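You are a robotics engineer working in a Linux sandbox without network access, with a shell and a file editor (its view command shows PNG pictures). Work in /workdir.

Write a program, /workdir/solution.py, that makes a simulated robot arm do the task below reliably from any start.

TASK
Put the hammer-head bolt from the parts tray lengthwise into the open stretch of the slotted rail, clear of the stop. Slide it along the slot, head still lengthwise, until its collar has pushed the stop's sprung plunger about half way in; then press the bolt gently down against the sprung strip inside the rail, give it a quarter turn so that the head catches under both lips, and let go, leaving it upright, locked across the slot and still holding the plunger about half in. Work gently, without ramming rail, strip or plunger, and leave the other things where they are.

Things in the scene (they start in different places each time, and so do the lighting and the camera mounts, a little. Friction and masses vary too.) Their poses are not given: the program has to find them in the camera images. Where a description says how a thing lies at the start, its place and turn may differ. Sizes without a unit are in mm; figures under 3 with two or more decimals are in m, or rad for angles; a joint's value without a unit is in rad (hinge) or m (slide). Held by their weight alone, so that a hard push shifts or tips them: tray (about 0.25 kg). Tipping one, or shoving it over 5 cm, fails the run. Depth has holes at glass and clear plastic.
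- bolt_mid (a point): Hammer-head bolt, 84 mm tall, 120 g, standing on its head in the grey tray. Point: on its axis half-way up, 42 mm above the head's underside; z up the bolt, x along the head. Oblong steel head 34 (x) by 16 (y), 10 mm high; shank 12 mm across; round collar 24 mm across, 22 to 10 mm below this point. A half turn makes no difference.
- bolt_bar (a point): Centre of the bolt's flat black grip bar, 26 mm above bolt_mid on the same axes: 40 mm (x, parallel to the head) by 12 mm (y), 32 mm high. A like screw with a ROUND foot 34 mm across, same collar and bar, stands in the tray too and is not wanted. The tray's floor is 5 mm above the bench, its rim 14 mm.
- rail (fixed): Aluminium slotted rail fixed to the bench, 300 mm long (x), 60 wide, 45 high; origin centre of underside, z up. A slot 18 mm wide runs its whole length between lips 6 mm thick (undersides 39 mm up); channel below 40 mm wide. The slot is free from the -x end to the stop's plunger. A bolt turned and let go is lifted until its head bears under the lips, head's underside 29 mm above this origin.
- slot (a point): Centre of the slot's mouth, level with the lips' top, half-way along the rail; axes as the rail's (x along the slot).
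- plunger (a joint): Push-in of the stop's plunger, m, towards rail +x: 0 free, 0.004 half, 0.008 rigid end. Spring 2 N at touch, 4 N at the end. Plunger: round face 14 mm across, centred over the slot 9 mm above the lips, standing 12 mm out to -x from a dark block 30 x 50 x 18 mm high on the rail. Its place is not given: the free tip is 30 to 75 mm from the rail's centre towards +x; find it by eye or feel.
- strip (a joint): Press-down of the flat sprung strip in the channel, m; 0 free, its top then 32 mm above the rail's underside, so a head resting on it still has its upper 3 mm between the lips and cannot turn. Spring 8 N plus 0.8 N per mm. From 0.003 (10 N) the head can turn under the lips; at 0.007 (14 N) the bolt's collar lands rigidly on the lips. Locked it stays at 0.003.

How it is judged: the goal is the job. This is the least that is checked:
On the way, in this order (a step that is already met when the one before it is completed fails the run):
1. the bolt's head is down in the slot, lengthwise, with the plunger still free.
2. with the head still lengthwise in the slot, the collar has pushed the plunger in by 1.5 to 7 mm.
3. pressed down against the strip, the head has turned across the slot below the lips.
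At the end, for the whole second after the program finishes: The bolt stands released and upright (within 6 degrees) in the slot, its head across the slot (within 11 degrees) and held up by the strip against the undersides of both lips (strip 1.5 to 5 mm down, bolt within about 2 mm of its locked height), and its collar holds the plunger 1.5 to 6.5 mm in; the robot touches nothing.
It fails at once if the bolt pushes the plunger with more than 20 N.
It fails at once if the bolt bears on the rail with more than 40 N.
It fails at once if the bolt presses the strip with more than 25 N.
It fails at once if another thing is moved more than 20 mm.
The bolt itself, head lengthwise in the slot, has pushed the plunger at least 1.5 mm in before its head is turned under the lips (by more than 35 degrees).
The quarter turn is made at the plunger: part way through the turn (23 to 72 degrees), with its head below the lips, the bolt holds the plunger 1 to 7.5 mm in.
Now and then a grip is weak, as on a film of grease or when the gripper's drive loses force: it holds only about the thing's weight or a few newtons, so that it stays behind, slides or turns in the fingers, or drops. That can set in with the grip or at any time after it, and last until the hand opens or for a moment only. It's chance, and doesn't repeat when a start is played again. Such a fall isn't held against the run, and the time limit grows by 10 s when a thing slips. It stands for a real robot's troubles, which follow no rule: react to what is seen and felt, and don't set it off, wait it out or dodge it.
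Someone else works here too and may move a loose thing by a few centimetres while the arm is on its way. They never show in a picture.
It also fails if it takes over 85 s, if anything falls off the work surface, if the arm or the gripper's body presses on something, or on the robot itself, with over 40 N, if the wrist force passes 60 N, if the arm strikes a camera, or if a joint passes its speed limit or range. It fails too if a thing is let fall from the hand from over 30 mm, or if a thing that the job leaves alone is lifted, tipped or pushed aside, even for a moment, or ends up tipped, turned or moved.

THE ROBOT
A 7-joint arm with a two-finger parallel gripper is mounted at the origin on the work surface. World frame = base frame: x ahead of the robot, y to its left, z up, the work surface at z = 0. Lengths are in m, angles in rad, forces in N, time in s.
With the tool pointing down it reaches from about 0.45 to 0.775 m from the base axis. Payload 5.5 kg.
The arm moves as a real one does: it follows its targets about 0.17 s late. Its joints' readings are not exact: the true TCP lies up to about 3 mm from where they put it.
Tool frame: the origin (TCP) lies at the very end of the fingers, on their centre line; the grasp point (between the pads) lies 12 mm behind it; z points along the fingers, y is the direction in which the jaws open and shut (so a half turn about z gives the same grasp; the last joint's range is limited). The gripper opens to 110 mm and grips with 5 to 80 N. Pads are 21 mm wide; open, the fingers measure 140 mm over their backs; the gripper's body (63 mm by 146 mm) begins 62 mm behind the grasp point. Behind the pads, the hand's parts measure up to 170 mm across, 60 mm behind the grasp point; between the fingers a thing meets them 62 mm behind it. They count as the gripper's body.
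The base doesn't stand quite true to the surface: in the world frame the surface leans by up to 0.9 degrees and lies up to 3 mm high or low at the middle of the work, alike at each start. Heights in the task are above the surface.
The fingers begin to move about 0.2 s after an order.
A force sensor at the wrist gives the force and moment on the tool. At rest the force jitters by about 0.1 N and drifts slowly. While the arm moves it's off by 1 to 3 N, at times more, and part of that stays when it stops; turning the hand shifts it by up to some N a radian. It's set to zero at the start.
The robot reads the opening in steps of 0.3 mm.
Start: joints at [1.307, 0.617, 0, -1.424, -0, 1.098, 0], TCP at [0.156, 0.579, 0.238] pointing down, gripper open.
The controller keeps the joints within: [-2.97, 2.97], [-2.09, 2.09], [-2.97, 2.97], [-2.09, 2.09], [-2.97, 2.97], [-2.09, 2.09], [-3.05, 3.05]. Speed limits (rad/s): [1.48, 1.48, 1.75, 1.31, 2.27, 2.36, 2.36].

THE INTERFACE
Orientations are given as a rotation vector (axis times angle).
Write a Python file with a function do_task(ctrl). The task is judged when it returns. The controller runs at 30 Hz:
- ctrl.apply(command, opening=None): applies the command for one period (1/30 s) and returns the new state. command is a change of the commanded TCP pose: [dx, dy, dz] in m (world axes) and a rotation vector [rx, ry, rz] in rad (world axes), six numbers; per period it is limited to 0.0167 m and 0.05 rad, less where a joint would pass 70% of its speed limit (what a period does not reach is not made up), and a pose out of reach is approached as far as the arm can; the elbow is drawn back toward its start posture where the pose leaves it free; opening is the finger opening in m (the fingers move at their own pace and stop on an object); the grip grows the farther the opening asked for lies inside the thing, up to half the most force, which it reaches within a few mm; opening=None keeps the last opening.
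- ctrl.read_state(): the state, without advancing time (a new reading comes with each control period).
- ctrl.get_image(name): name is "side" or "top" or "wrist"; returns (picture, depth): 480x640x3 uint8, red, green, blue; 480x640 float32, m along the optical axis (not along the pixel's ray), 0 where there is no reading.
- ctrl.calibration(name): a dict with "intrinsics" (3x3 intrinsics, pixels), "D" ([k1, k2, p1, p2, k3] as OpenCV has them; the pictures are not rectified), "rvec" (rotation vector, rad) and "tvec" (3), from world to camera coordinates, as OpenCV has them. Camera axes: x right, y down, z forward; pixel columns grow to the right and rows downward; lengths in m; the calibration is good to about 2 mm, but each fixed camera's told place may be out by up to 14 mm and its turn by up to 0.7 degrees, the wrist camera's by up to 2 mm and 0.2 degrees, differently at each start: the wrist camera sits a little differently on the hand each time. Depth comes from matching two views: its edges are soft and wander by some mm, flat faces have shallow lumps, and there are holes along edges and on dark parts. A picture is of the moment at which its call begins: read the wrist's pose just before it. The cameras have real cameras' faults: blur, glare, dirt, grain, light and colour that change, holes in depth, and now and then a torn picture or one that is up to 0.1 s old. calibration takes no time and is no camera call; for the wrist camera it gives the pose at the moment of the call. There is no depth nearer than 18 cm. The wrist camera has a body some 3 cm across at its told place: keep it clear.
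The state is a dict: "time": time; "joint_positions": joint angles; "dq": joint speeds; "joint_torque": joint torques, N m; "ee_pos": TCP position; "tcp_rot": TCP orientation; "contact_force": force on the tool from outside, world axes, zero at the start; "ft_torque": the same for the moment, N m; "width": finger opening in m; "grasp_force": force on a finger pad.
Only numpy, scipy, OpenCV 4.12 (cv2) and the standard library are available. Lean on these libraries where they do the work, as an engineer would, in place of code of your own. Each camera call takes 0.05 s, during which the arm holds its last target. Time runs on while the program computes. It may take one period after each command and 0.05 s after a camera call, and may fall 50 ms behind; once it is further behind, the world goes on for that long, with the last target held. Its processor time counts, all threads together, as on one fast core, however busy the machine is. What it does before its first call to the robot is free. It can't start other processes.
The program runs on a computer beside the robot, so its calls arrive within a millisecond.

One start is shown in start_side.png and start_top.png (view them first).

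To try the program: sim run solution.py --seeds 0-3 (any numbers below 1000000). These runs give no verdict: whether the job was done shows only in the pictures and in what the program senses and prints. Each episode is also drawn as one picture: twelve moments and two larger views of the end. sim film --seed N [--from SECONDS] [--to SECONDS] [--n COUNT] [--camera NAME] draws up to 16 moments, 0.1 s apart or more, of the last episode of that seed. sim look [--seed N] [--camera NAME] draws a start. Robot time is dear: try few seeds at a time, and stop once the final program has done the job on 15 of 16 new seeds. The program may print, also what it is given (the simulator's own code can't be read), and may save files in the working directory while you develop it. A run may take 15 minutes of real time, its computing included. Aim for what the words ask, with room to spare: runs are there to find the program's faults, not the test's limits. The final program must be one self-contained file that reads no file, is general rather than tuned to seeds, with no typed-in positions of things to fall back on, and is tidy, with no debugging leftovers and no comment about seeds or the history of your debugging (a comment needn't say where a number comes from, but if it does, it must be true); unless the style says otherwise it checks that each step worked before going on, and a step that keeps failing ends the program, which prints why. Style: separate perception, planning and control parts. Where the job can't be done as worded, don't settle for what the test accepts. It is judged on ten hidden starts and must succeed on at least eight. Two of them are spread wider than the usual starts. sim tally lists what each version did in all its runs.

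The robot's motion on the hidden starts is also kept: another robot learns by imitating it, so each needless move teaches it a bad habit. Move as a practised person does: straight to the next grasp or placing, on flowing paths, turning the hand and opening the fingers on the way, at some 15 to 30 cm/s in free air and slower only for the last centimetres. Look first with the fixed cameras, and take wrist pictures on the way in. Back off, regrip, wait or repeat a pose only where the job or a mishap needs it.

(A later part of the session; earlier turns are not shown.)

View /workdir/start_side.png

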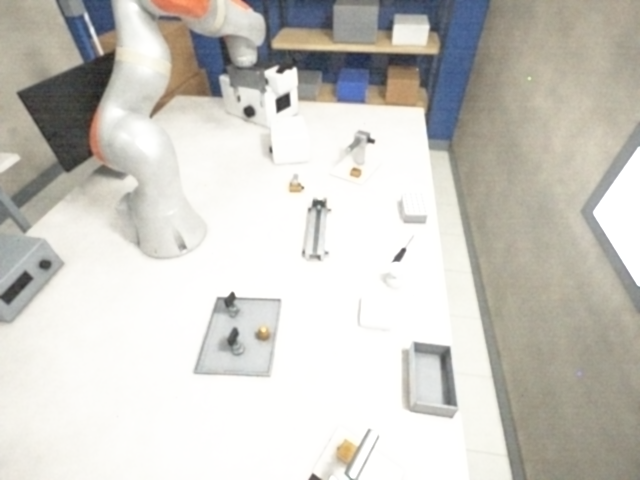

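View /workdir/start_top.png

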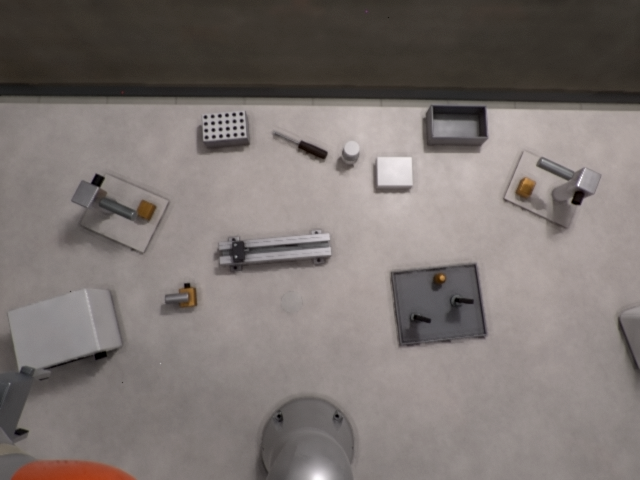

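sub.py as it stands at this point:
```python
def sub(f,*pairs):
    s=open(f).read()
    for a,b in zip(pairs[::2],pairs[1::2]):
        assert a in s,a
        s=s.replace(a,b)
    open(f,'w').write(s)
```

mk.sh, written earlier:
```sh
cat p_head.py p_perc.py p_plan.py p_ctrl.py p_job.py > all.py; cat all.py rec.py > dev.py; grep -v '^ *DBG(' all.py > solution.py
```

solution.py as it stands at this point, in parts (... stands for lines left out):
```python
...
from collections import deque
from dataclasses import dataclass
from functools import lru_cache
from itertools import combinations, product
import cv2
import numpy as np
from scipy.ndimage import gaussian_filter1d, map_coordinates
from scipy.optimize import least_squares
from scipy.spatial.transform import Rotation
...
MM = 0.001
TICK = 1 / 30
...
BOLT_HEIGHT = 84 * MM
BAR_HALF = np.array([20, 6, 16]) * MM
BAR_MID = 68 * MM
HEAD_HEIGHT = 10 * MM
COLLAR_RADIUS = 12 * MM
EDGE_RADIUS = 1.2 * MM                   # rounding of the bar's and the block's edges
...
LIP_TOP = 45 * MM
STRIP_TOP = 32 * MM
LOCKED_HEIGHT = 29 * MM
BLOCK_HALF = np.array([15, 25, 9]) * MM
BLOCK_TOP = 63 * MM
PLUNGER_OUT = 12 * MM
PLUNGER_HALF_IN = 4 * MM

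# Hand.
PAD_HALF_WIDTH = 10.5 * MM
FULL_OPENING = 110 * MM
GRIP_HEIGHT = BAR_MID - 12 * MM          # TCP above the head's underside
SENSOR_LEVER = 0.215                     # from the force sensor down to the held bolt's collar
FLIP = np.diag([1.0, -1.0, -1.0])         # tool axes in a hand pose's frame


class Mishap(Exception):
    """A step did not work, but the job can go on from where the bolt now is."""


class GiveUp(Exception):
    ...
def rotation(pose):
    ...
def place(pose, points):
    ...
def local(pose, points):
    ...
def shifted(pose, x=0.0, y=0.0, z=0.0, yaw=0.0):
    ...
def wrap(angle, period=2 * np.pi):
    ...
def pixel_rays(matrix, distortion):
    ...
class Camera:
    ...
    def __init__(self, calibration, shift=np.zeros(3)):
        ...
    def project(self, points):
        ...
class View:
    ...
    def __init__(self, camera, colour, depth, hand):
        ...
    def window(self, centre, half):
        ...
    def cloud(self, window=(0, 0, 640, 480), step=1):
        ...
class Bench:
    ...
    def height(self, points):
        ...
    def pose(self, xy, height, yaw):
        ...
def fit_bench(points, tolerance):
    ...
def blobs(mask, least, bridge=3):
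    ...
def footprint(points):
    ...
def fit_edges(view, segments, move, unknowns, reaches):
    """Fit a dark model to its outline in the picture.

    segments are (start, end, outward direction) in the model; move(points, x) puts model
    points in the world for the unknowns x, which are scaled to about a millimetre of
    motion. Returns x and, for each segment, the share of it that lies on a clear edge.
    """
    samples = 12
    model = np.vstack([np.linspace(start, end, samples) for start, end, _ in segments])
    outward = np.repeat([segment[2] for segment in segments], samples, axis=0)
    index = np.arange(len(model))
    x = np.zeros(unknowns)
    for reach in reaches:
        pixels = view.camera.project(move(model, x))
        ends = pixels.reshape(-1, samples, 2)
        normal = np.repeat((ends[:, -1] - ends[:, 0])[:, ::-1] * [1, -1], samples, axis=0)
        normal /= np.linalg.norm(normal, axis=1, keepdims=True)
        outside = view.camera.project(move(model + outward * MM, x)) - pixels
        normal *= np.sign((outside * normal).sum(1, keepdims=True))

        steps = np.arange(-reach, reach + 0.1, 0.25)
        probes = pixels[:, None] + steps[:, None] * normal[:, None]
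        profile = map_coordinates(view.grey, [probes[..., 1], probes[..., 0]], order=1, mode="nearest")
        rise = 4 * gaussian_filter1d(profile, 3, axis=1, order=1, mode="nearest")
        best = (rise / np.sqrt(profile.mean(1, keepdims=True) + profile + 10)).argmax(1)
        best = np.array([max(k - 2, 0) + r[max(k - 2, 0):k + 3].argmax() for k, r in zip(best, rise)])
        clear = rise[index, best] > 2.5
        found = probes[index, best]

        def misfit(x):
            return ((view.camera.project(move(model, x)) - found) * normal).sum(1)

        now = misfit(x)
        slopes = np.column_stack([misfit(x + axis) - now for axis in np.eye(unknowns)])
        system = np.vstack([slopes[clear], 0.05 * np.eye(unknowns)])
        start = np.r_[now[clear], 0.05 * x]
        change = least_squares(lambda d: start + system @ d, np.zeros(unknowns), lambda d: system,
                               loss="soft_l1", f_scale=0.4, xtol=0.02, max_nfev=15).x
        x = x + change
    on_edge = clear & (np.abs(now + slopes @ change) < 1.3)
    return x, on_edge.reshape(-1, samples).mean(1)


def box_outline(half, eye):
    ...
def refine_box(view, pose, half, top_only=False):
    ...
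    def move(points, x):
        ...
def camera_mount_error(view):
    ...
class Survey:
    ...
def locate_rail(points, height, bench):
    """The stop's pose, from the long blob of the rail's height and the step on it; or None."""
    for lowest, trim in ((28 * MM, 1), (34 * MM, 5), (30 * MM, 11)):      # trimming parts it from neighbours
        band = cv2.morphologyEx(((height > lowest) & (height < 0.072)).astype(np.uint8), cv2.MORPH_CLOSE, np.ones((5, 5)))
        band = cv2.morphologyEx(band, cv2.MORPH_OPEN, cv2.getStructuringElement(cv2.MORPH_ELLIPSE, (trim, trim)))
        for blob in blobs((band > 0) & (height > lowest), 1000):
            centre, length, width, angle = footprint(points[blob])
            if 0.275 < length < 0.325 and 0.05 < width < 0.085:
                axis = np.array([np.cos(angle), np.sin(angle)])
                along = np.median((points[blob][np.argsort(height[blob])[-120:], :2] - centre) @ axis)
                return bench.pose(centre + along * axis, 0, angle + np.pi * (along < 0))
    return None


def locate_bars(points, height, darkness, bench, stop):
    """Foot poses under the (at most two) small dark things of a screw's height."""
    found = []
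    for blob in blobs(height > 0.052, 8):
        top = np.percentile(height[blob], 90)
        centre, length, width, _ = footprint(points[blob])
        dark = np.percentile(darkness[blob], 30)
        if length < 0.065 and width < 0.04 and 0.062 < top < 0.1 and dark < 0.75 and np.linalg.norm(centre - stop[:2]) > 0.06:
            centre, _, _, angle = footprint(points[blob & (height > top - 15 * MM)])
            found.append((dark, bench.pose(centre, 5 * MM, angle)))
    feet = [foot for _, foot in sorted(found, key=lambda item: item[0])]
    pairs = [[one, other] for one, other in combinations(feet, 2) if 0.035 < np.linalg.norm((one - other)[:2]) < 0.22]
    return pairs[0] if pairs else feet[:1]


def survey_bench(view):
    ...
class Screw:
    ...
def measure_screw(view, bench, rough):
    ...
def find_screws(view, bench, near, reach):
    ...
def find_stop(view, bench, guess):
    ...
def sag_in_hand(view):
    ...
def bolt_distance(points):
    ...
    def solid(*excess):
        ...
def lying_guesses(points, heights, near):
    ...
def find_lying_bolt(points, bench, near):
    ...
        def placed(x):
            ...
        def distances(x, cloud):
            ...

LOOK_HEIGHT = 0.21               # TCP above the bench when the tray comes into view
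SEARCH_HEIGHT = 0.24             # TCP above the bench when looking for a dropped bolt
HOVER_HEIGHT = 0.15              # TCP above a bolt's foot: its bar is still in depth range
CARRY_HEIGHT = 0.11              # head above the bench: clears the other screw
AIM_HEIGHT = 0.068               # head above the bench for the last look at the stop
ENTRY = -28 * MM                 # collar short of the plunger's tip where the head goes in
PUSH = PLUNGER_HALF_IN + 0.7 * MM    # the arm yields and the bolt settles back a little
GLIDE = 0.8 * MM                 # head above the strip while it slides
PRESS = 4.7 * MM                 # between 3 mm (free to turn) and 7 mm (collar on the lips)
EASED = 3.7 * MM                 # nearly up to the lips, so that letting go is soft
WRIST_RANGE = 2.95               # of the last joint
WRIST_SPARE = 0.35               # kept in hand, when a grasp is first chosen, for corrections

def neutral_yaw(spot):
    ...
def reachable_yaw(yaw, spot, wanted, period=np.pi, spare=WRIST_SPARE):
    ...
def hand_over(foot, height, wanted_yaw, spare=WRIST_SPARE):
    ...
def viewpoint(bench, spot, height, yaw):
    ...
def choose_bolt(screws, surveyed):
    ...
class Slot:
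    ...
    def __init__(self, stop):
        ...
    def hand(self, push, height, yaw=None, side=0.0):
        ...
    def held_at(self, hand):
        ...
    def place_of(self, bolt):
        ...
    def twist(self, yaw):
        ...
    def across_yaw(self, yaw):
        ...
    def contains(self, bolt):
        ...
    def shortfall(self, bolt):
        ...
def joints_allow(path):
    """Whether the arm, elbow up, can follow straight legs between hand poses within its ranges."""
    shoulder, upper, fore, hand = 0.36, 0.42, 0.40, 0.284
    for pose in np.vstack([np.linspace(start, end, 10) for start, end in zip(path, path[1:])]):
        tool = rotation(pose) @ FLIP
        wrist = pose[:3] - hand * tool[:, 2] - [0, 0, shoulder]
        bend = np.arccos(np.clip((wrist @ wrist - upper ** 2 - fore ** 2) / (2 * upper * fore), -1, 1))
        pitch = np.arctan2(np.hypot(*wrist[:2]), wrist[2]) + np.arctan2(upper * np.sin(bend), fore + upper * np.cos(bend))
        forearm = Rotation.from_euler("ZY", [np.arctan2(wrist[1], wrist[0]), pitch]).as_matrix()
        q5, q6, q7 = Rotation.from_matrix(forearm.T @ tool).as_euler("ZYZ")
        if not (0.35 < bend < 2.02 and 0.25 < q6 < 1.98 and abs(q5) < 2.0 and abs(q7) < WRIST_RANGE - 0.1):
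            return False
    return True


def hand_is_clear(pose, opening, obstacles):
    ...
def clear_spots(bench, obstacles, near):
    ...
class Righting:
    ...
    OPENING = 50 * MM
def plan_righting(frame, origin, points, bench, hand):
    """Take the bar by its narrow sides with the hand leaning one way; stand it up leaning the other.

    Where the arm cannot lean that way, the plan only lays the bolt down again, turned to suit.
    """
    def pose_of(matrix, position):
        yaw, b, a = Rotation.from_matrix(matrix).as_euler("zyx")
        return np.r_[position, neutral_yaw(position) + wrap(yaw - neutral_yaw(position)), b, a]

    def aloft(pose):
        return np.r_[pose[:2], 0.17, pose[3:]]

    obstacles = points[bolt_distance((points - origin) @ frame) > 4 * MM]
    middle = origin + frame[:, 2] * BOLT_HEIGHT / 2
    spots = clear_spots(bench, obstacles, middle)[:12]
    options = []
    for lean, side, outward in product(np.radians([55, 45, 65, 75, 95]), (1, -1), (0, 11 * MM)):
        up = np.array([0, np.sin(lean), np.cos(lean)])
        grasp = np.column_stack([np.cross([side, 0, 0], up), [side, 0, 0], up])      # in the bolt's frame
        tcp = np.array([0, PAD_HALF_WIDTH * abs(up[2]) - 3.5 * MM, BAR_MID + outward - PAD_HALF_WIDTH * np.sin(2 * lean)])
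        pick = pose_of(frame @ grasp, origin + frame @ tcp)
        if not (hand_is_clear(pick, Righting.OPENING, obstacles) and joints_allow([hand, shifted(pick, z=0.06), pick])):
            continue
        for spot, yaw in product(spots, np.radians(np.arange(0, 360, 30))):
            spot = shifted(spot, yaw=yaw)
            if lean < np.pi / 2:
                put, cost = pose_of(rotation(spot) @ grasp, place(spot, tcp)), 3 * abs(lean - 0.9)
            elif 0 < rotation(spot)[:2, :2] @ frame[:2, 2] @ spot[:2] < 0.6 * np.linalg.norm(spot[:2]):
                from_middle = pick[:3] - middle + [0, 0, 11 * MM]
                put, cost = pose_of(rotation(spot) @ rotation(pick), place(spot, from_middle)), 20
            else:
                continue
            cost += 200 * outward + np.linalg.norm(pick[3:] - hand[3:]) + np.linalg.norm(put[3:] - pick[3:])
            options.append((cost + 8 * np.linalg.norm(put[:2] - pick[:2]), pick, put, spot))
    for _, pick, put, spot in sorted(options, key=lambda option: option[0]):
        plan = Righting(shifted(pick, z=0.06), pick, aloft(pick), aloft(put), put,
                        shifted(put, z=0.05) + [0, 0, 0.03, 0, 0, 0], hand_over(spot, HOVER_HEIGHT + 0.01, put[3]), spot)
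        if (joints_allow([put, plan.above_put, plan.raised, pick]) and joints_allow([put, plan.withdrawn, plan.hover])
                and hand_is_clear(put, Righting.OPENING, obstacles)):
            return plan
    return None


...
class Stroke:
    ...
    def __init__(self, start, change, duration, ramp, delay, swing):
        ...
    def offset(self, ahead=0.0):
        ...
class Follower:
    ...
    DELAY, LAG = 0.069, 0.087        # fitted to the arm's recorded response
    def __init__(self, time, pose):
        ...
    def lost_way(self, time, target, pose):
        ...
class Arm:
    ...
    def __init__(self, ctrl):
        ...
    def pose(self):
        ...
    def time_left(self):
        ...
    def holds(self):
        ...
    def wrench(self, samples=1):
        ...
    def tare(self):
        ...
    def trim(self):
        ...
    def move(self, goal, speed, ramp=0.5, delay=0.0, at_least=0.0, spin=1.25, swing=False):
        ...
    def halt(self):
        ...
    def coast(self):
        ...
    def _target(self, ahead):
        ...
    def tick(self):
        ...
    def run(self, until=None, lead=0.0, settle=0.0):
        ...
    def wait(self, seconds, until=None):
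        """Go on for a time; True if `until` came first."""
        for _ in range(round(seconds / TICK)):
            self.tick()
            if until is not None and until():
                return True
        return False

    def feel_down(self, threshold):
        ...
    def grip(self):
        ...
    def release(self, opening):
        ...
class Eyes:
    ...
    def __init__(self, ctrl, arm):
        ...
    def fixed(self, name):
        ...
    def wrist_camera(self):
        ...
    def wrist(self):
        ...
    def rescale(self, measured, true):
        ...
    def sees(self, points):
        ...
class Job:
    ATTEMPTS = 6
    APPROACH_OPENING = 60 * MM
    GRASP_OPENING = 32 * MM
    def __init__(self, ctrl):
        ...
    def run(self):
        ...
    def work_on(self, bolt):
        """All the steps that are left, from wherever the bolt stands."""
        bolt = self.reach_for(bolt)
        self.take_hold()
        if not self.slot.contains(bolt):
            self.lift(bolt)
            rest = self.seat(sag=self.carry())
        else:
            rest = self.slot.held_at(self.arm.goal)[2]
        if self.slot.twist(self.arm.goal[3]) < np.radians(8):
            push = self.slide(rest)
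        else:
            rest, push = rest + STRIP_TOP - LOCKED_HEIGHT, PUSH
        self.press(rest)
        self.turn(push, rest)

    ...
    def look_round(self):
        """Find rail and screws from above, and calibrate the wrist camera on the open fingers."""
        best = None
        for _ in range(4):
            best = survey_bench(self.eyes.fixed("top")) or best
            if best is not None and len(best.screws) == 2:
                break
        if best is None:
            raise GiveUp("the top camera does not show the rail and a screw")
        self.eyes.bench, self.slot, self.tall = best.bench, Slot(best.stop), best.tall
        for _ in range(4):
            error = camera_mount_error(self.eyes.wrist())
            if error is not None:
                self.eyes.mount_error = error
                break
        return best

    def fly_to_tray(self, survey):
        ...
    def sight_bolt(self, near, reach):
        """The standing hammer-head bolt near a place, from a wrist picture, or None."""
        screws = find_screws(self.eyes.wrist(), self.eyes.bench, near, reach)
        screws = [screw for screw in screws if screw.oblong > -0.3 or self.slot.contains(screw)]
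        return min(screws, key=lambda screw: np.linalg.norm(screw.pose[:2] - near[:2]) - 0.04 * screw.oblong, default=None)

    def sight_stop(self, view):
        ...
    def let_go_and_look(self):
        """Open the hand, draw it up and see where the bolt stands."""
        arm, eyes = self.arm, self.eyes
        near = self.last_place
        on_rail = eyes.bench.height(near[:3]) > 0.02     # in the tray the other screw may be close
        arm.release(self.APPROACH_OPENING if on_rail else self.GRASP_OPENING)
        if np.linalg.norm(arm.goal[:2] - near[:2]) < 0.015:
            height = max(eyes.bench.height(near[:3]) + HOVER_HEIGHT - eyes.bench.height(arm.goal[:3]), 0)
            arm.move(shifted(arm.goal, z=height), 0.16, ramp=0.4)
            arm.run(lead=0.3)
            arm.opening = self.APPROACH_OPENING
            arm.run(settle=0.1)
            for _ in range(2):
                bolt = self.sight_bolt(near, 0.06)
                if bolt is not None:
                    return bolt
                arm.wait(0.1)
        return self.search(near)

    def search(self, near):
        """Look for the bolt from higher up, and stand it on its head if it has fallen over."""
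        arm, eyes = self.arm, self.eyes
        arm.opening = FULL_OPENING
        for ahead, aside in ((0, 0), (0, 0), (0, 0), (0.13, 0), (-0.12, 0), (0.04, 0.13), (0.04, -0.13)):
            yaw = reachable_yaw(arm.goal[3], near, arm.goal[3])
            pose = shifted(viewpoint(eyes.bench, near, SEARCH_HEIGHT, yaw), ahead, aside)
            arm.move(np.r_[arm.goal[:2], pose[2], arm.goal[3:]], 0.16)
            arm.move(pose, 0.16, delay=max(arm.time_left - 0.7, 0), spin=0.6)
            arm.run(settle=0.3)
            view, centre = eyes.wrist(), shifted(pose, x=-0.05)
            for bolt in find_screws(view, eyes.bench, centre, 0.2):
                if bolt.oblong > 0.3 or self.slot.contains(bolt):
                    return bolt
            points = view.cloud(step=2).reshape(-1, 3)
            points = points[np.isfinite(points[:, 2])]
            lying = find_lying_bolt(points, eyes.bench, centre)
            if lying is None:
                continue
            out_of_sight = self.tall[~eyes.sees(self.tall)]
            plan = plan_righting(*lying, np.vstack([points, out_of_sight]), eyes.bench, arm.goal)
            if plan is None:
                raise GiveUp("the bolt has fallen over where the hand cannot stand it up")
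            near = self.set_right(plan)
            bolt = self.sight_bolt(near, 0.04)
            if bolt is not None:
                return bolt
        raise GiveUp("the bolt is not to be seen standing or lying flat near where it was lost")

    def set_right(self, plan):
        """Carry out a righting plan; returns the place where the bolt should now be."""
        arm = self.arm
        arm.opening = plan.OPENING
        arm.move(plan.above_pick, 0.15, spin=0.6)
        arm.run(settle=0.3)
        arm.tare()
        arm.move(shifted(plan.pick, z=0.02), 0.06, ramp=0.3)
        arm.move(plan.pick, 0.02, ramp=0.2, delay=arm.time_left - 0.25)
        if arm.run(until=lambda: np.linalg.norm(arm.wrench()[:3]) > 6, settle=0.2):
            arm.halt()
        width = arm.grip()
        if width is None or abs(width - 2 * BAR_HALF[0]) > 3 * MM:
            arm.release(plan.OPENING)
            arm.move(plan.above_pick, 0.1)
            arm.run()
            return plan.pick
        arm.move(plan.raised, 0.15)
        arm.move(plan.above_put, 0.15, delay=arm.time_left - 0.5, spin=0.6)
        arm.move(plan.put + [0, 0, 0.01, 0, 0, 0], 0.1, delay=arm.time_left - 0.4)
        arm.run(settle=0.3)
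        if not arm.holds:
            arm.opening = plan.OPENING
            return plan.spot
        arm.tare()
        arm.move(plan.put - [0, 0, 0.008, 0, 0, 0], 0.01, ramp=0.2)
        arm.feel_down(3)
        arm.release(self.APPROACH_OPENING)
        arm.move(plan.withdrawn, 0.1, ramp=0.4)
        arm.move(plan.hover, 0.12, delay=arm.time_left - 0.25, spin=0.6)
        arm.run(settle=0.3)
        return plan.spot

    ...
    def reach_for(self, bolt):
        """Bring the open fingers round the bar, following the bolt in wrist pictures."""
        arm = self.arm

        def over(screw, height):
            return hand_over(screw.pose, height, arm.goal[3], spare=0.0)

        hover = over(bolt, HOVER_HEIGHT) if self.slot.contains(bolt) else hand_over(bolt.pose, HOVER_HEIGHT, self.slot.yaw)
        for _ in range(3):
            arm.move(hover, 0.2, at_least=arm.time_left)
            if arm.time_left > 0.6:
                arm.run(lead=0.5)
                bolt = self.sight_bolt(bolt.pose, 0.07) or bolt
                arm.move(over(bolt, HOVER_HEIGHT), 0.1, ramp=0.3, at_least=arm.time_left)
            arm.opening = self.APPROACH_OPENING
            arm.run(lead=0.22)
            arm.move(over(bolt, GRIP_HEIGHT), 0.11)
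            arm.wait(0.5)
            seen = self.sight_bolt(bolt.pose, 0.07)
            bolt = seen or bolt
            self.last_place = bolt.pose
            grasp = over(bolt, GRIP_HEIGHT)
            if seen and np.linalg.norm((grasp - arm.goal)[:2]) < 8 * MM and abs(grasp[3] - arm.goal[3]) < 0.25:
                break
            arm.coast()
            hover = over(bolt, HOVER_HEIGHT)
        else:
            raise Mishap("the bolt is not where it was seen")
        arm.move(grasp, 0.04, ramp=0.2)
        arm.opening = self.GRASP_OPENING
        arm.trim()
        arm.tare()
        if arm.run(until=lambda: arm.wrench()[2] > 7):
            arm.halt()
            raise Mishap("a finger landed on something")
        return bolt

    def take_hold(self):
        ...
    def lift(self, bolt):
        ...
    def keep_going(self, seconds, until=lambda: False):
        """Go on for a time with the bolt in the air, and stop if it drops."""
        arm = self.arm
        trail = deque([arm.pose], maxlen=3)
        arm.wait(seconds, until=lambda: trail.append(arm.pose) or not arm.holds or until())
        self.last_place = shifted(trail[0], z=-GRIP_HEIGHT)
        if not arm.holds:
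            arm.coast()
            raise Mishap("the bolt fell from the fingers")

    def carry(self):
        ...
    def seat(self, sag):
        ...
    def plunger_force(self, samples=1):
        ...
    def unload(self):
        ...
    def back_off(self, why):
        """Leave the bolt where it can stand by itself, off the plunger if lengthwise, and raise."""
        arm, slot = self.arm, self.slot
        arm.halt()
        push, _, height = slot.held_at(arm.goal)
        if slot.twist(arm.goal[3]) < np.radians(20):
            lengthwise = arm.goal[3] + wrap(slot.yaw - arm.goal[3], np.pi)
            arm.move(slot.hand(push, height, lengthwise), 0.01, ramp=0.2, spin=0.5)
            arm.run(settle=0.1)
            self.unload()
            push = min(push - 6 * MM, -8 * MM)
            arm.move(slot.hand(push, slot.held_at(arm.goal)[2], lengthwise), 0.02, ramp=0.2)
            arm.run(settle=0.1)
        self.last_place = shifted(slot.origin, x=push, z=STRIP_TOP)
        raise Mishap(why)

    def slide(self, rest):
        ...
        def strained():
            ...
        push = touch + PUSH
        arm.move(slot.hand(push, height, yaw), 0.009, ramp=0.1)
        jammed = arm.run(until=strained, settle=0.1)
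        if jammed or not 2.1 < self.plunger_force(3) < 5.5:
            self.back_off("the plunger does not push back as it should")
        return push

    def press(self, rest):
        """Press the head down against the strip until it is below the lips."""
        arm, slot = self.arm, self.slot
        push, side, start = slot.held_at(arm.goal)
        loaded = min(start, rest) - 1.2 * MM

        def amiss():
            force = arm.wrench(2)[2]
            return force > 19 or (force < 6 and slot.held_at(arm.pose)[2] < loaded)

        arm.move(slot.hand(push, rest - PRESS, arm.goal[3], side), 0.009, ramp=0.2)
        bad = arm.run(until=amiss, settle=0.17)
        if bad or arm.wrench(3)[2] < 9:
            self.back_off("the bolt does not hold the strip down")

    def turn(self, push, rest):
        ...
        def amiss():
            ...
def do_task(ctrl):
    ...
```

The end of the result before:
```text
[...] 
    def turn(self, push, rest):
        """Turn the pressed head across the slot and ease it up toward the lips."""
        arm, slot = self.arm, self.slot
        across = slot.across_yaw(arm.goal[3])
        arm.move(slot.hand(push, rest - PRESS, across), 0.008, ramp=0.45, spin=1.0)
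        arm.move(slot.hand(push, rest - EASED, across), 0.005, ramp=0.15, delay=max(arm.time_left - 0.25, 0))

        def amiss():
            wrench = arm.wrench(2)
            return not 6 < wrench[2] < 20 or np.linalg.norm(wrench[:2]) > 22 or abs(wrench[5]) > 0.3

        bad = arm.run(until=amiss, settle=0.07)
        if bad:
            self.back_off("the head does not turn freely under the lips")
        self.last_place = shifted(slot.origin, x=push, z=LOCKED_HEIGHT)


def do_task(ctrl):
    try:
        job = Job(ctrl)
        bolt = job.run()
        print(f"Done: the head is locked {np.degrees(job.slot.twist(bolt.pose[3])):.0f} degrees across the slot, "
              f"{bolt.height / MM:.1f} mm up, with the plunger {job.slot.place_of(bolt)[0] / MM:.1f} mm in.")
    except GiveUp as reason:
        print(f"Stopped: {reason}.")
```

```bash
cd /workdir; python3 - <<'E'
from sub import sub
sub('p_head.py',"FLIP = np.diag([1.0, -1.0, -1.0])         #","FLIP = np.diag([1.0, -1.0, -1.0])        #")
sub('p_perc.py','''        band = cv2.morphologyEx(((height > lowest) & (height < 0.072)).astype(np.uint8), cv2.MORPH_CLOSE, np.ones((5, 5)))
''','''        band = ((height > lowest) & (height < 0.072)).astype(np.uint8)
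        band = cv2.morphologyEx(band, cv2.MORPH_CLOSE, np.ones((5, 5)))
''','''        if length < 0.065 and width < 0.04 and 0.062 < top < 0.1 and dark < 0.75 and np.linalg.norm(centre - stop[:2]) > 0.06:
''','''        bar_sized = length < 0.065 and width < 0.04 and 0.062 < top < 0.1
        if bar_sized and dark < 0.75 and np.linalg.norm(centre - stop[:2]) > 0.06:
''',"        best = (rise /","        # The edge is the clearest rise for its brightness, placed where that rise is steepest.\n        best = (rise /")
sub('p_plan.py','''        pitch = np.arctan2(np.hypot(*wrist[:2]), wrist[2]) + np.arctan2(upper * np.sin(bend), fore + upper * np.cos(bend))
''','''        pitch = np.arctan2(np.hypot(*wrist[:2]), wrist[2])
        pitch += np.arctan2(upper * np.sin(bend), fore + upper * np.cos(bend))
''','''        tcp = np.array([0, PAD_HALF_WIDTH * abs(up[2]) - 3.5 * MM, BAR_MID + outward - PAD_HALF_WIDTH * np.sin(2 * lean)])
''','''        # The pads' lowest corners reach just past the bar's middle plane.
        tcp = np.array([0, -3.5 * MM, BAR_MID + outward]) + PAD_HALF_WIDTH * np.array([0, abs(up[2]), -np.sin(2 * lean)])
'''.replace("tcp = np.array([0, -3.5 * MM, BAR_MID + outward]) + PAD","tcp = np.array([0, -3.5 * MM, BAR_MID + outward])\n        tcp += PAD"),
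'''        plan = Righting(shifted(pick, z=0.06), pick, aloft(pick), aloft(put), put,
                        shifted(put, z=0.05) + [0, 0, 0.03, 0, 0, 0], hand_over(spot, HOVER_HEIGHT + 0.01, put[3]), spot)
''','''        withdrawn = shifted(put, z=0.05) + [0, 0, 0.03, 0, 0, 0]
        hover = hand_over(spot, HOVER_HEIGHT + 0.01, put[3])
        plan = Righting(shifted(pick, z=0.06), pick, aloft(pick), aloft(put), put, withdrawn, hover, spot)
''',"PUSH = PLUNGER_HALF_IN + 0.7 * MM    # the arm","PUSH = PLUNGER_HALF_IN + 0.7 * MM  # the arm")
sub('p_job.py','''        return min(screws, key=lambda screw: np.linalg.norm(screw.pose[:2] - near[:2]) - 0.04 * screw.oblong, default=None)
''','''        return min(screws, default=None,
                   key=lambda screw: np.linalg.norm(screw.pose[:2] - near[:2]) - 0.04 * screw.oblong)
''','''        hover = over(bolt, HOVER_HEIGHT) if self.slot.contains(bolt) else hand_over(bolt.pose, HOVER_HEIGHT, self.slot.yaw)
''','''        in_slot = self.slot.contains(bolt)
        hover = over(bolt, HOVER_HEIGHT) if in_slot else hand_over(bolt.pose, HOVER_HEIGHT, self.slot.yaw)
''','''        on_rail = eyes.bench.height(near[:3]) > 0.02     # in the tray the other screw may be close
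        arm.release(self.APPROACH_OPENING if on_rail else self.GRASP_OPENING)
        if np.linalg.norm(arm.goal[:2] - near[:2]) < 0.015:
            height = max(eyes.bench.height(near[:3]) + HOVER_HEIGHT - eyes.bench.height(arm.goal[:3]), 0)
            arm.move(shifted(arm.goal, z=height), 0.16, ramp=0.4)
''','''        height = eyes.bench.height(near[:3])
        arm.release(self.APPROACH_OPENING if height > 0.02 else self.GRASP_OPENING)     # the tray is crowded
        if height < LIP_TOP + 0.01 and np.linalg.norm(arm.goal[:2] - near[:2]) < 0.015:
            arm.move(shifted(arm.goal, z=max(near[2] + HOVER_HEIGHT - arm.goal[2], 0)), 0.16, ramp=0.4)
''',"        arm.opening = FULL_OPENING\n        for ahead","        for ahead",
'''spin=0.6)
            arm.run(settle=0.3)
            view, centre''','''spin=0.6)
            arm.run(lead=0.3)
            arm.opening = FULL_OPENING
            arm.run(settle=0.3)
            view, centre''',
"self.press(rest)","self.press(push, rest)","def press(self, rest):","def press(self, push, rest):",
'''        push, side, start = slot.held_at(arm.goal)
        loaded = min(start, rest) - 1.2 * MM
''','''        loaded = min(slot.held_at(arm.goal)[2], rest) - 1.2 * MM
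''',"arm.goal[3], side), 0.009","arm.goal[3]), 0.009",
'''off the plunger if lengthwise, and raise."""''','''off the plunger if lengthwise; ends in a Mishap."""''',
'''        arm.wait(seconds, until=lambda: trail.append(arm.pose) or not arm.holds or until())
''','''        for _ in range(round(seconds / TICK)):
            arm.tick()
            trail.append(arm.pose)
            if not arm.holds or until():
                break
''',"        for _ in range(4):\n            error","        for _ in range(4):                               # the told mount serves if the pads stay unclear\n            error")
E
sh mk.sh; awk 'length>120{print FILENAME": "FNR": "length}' solution.py; cat > exp.py <<'E'
_s=Job.seat
def _s2(self,sag):
    self.slot=Slot(shifted(self.slot.stop,y=.0022)); return _s(self,sag)
Job.seat=_s2
E
cat all.py exp.py rec.py > dev2.py; sim run dev2.py --seeds 48 | grep -v -e drawn -e sight -e ' stop '
```

```text
seed 48: ran (13.96 s, 0.06 s of it while the program computed)
  peaks (forces smoothed over 0.04 s; joint_speed as a share of its limit): {'wrist_N': 25.13, 'joint_speed': 0.42}
  printed:
    4.12 tray 0.67 [(([ 436.8, -261.7,    5.3,  110.5]), 0.9, 83.8)]
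    8.11 lift -0.2 9.08
    12.28 touch True -1.01 43.75 [-0.42 -0.18 11.36]
    12.36 touch True -1.01 43.46 [-5.16  0.05 28.76]
    12.44 touch True -1.01 43.61 [-2.79 -0.12 16.16]
    12.53 touch True -1.01 43.73 [-2.17 -0.08 11.04]
    12.61 touch True -1.01 43.78 [-1.73 -0.07  8.17]
    Stopped: the head keeps landing on the lips.
    /workdir/data/run_22359_2706.pkl
1 run
```

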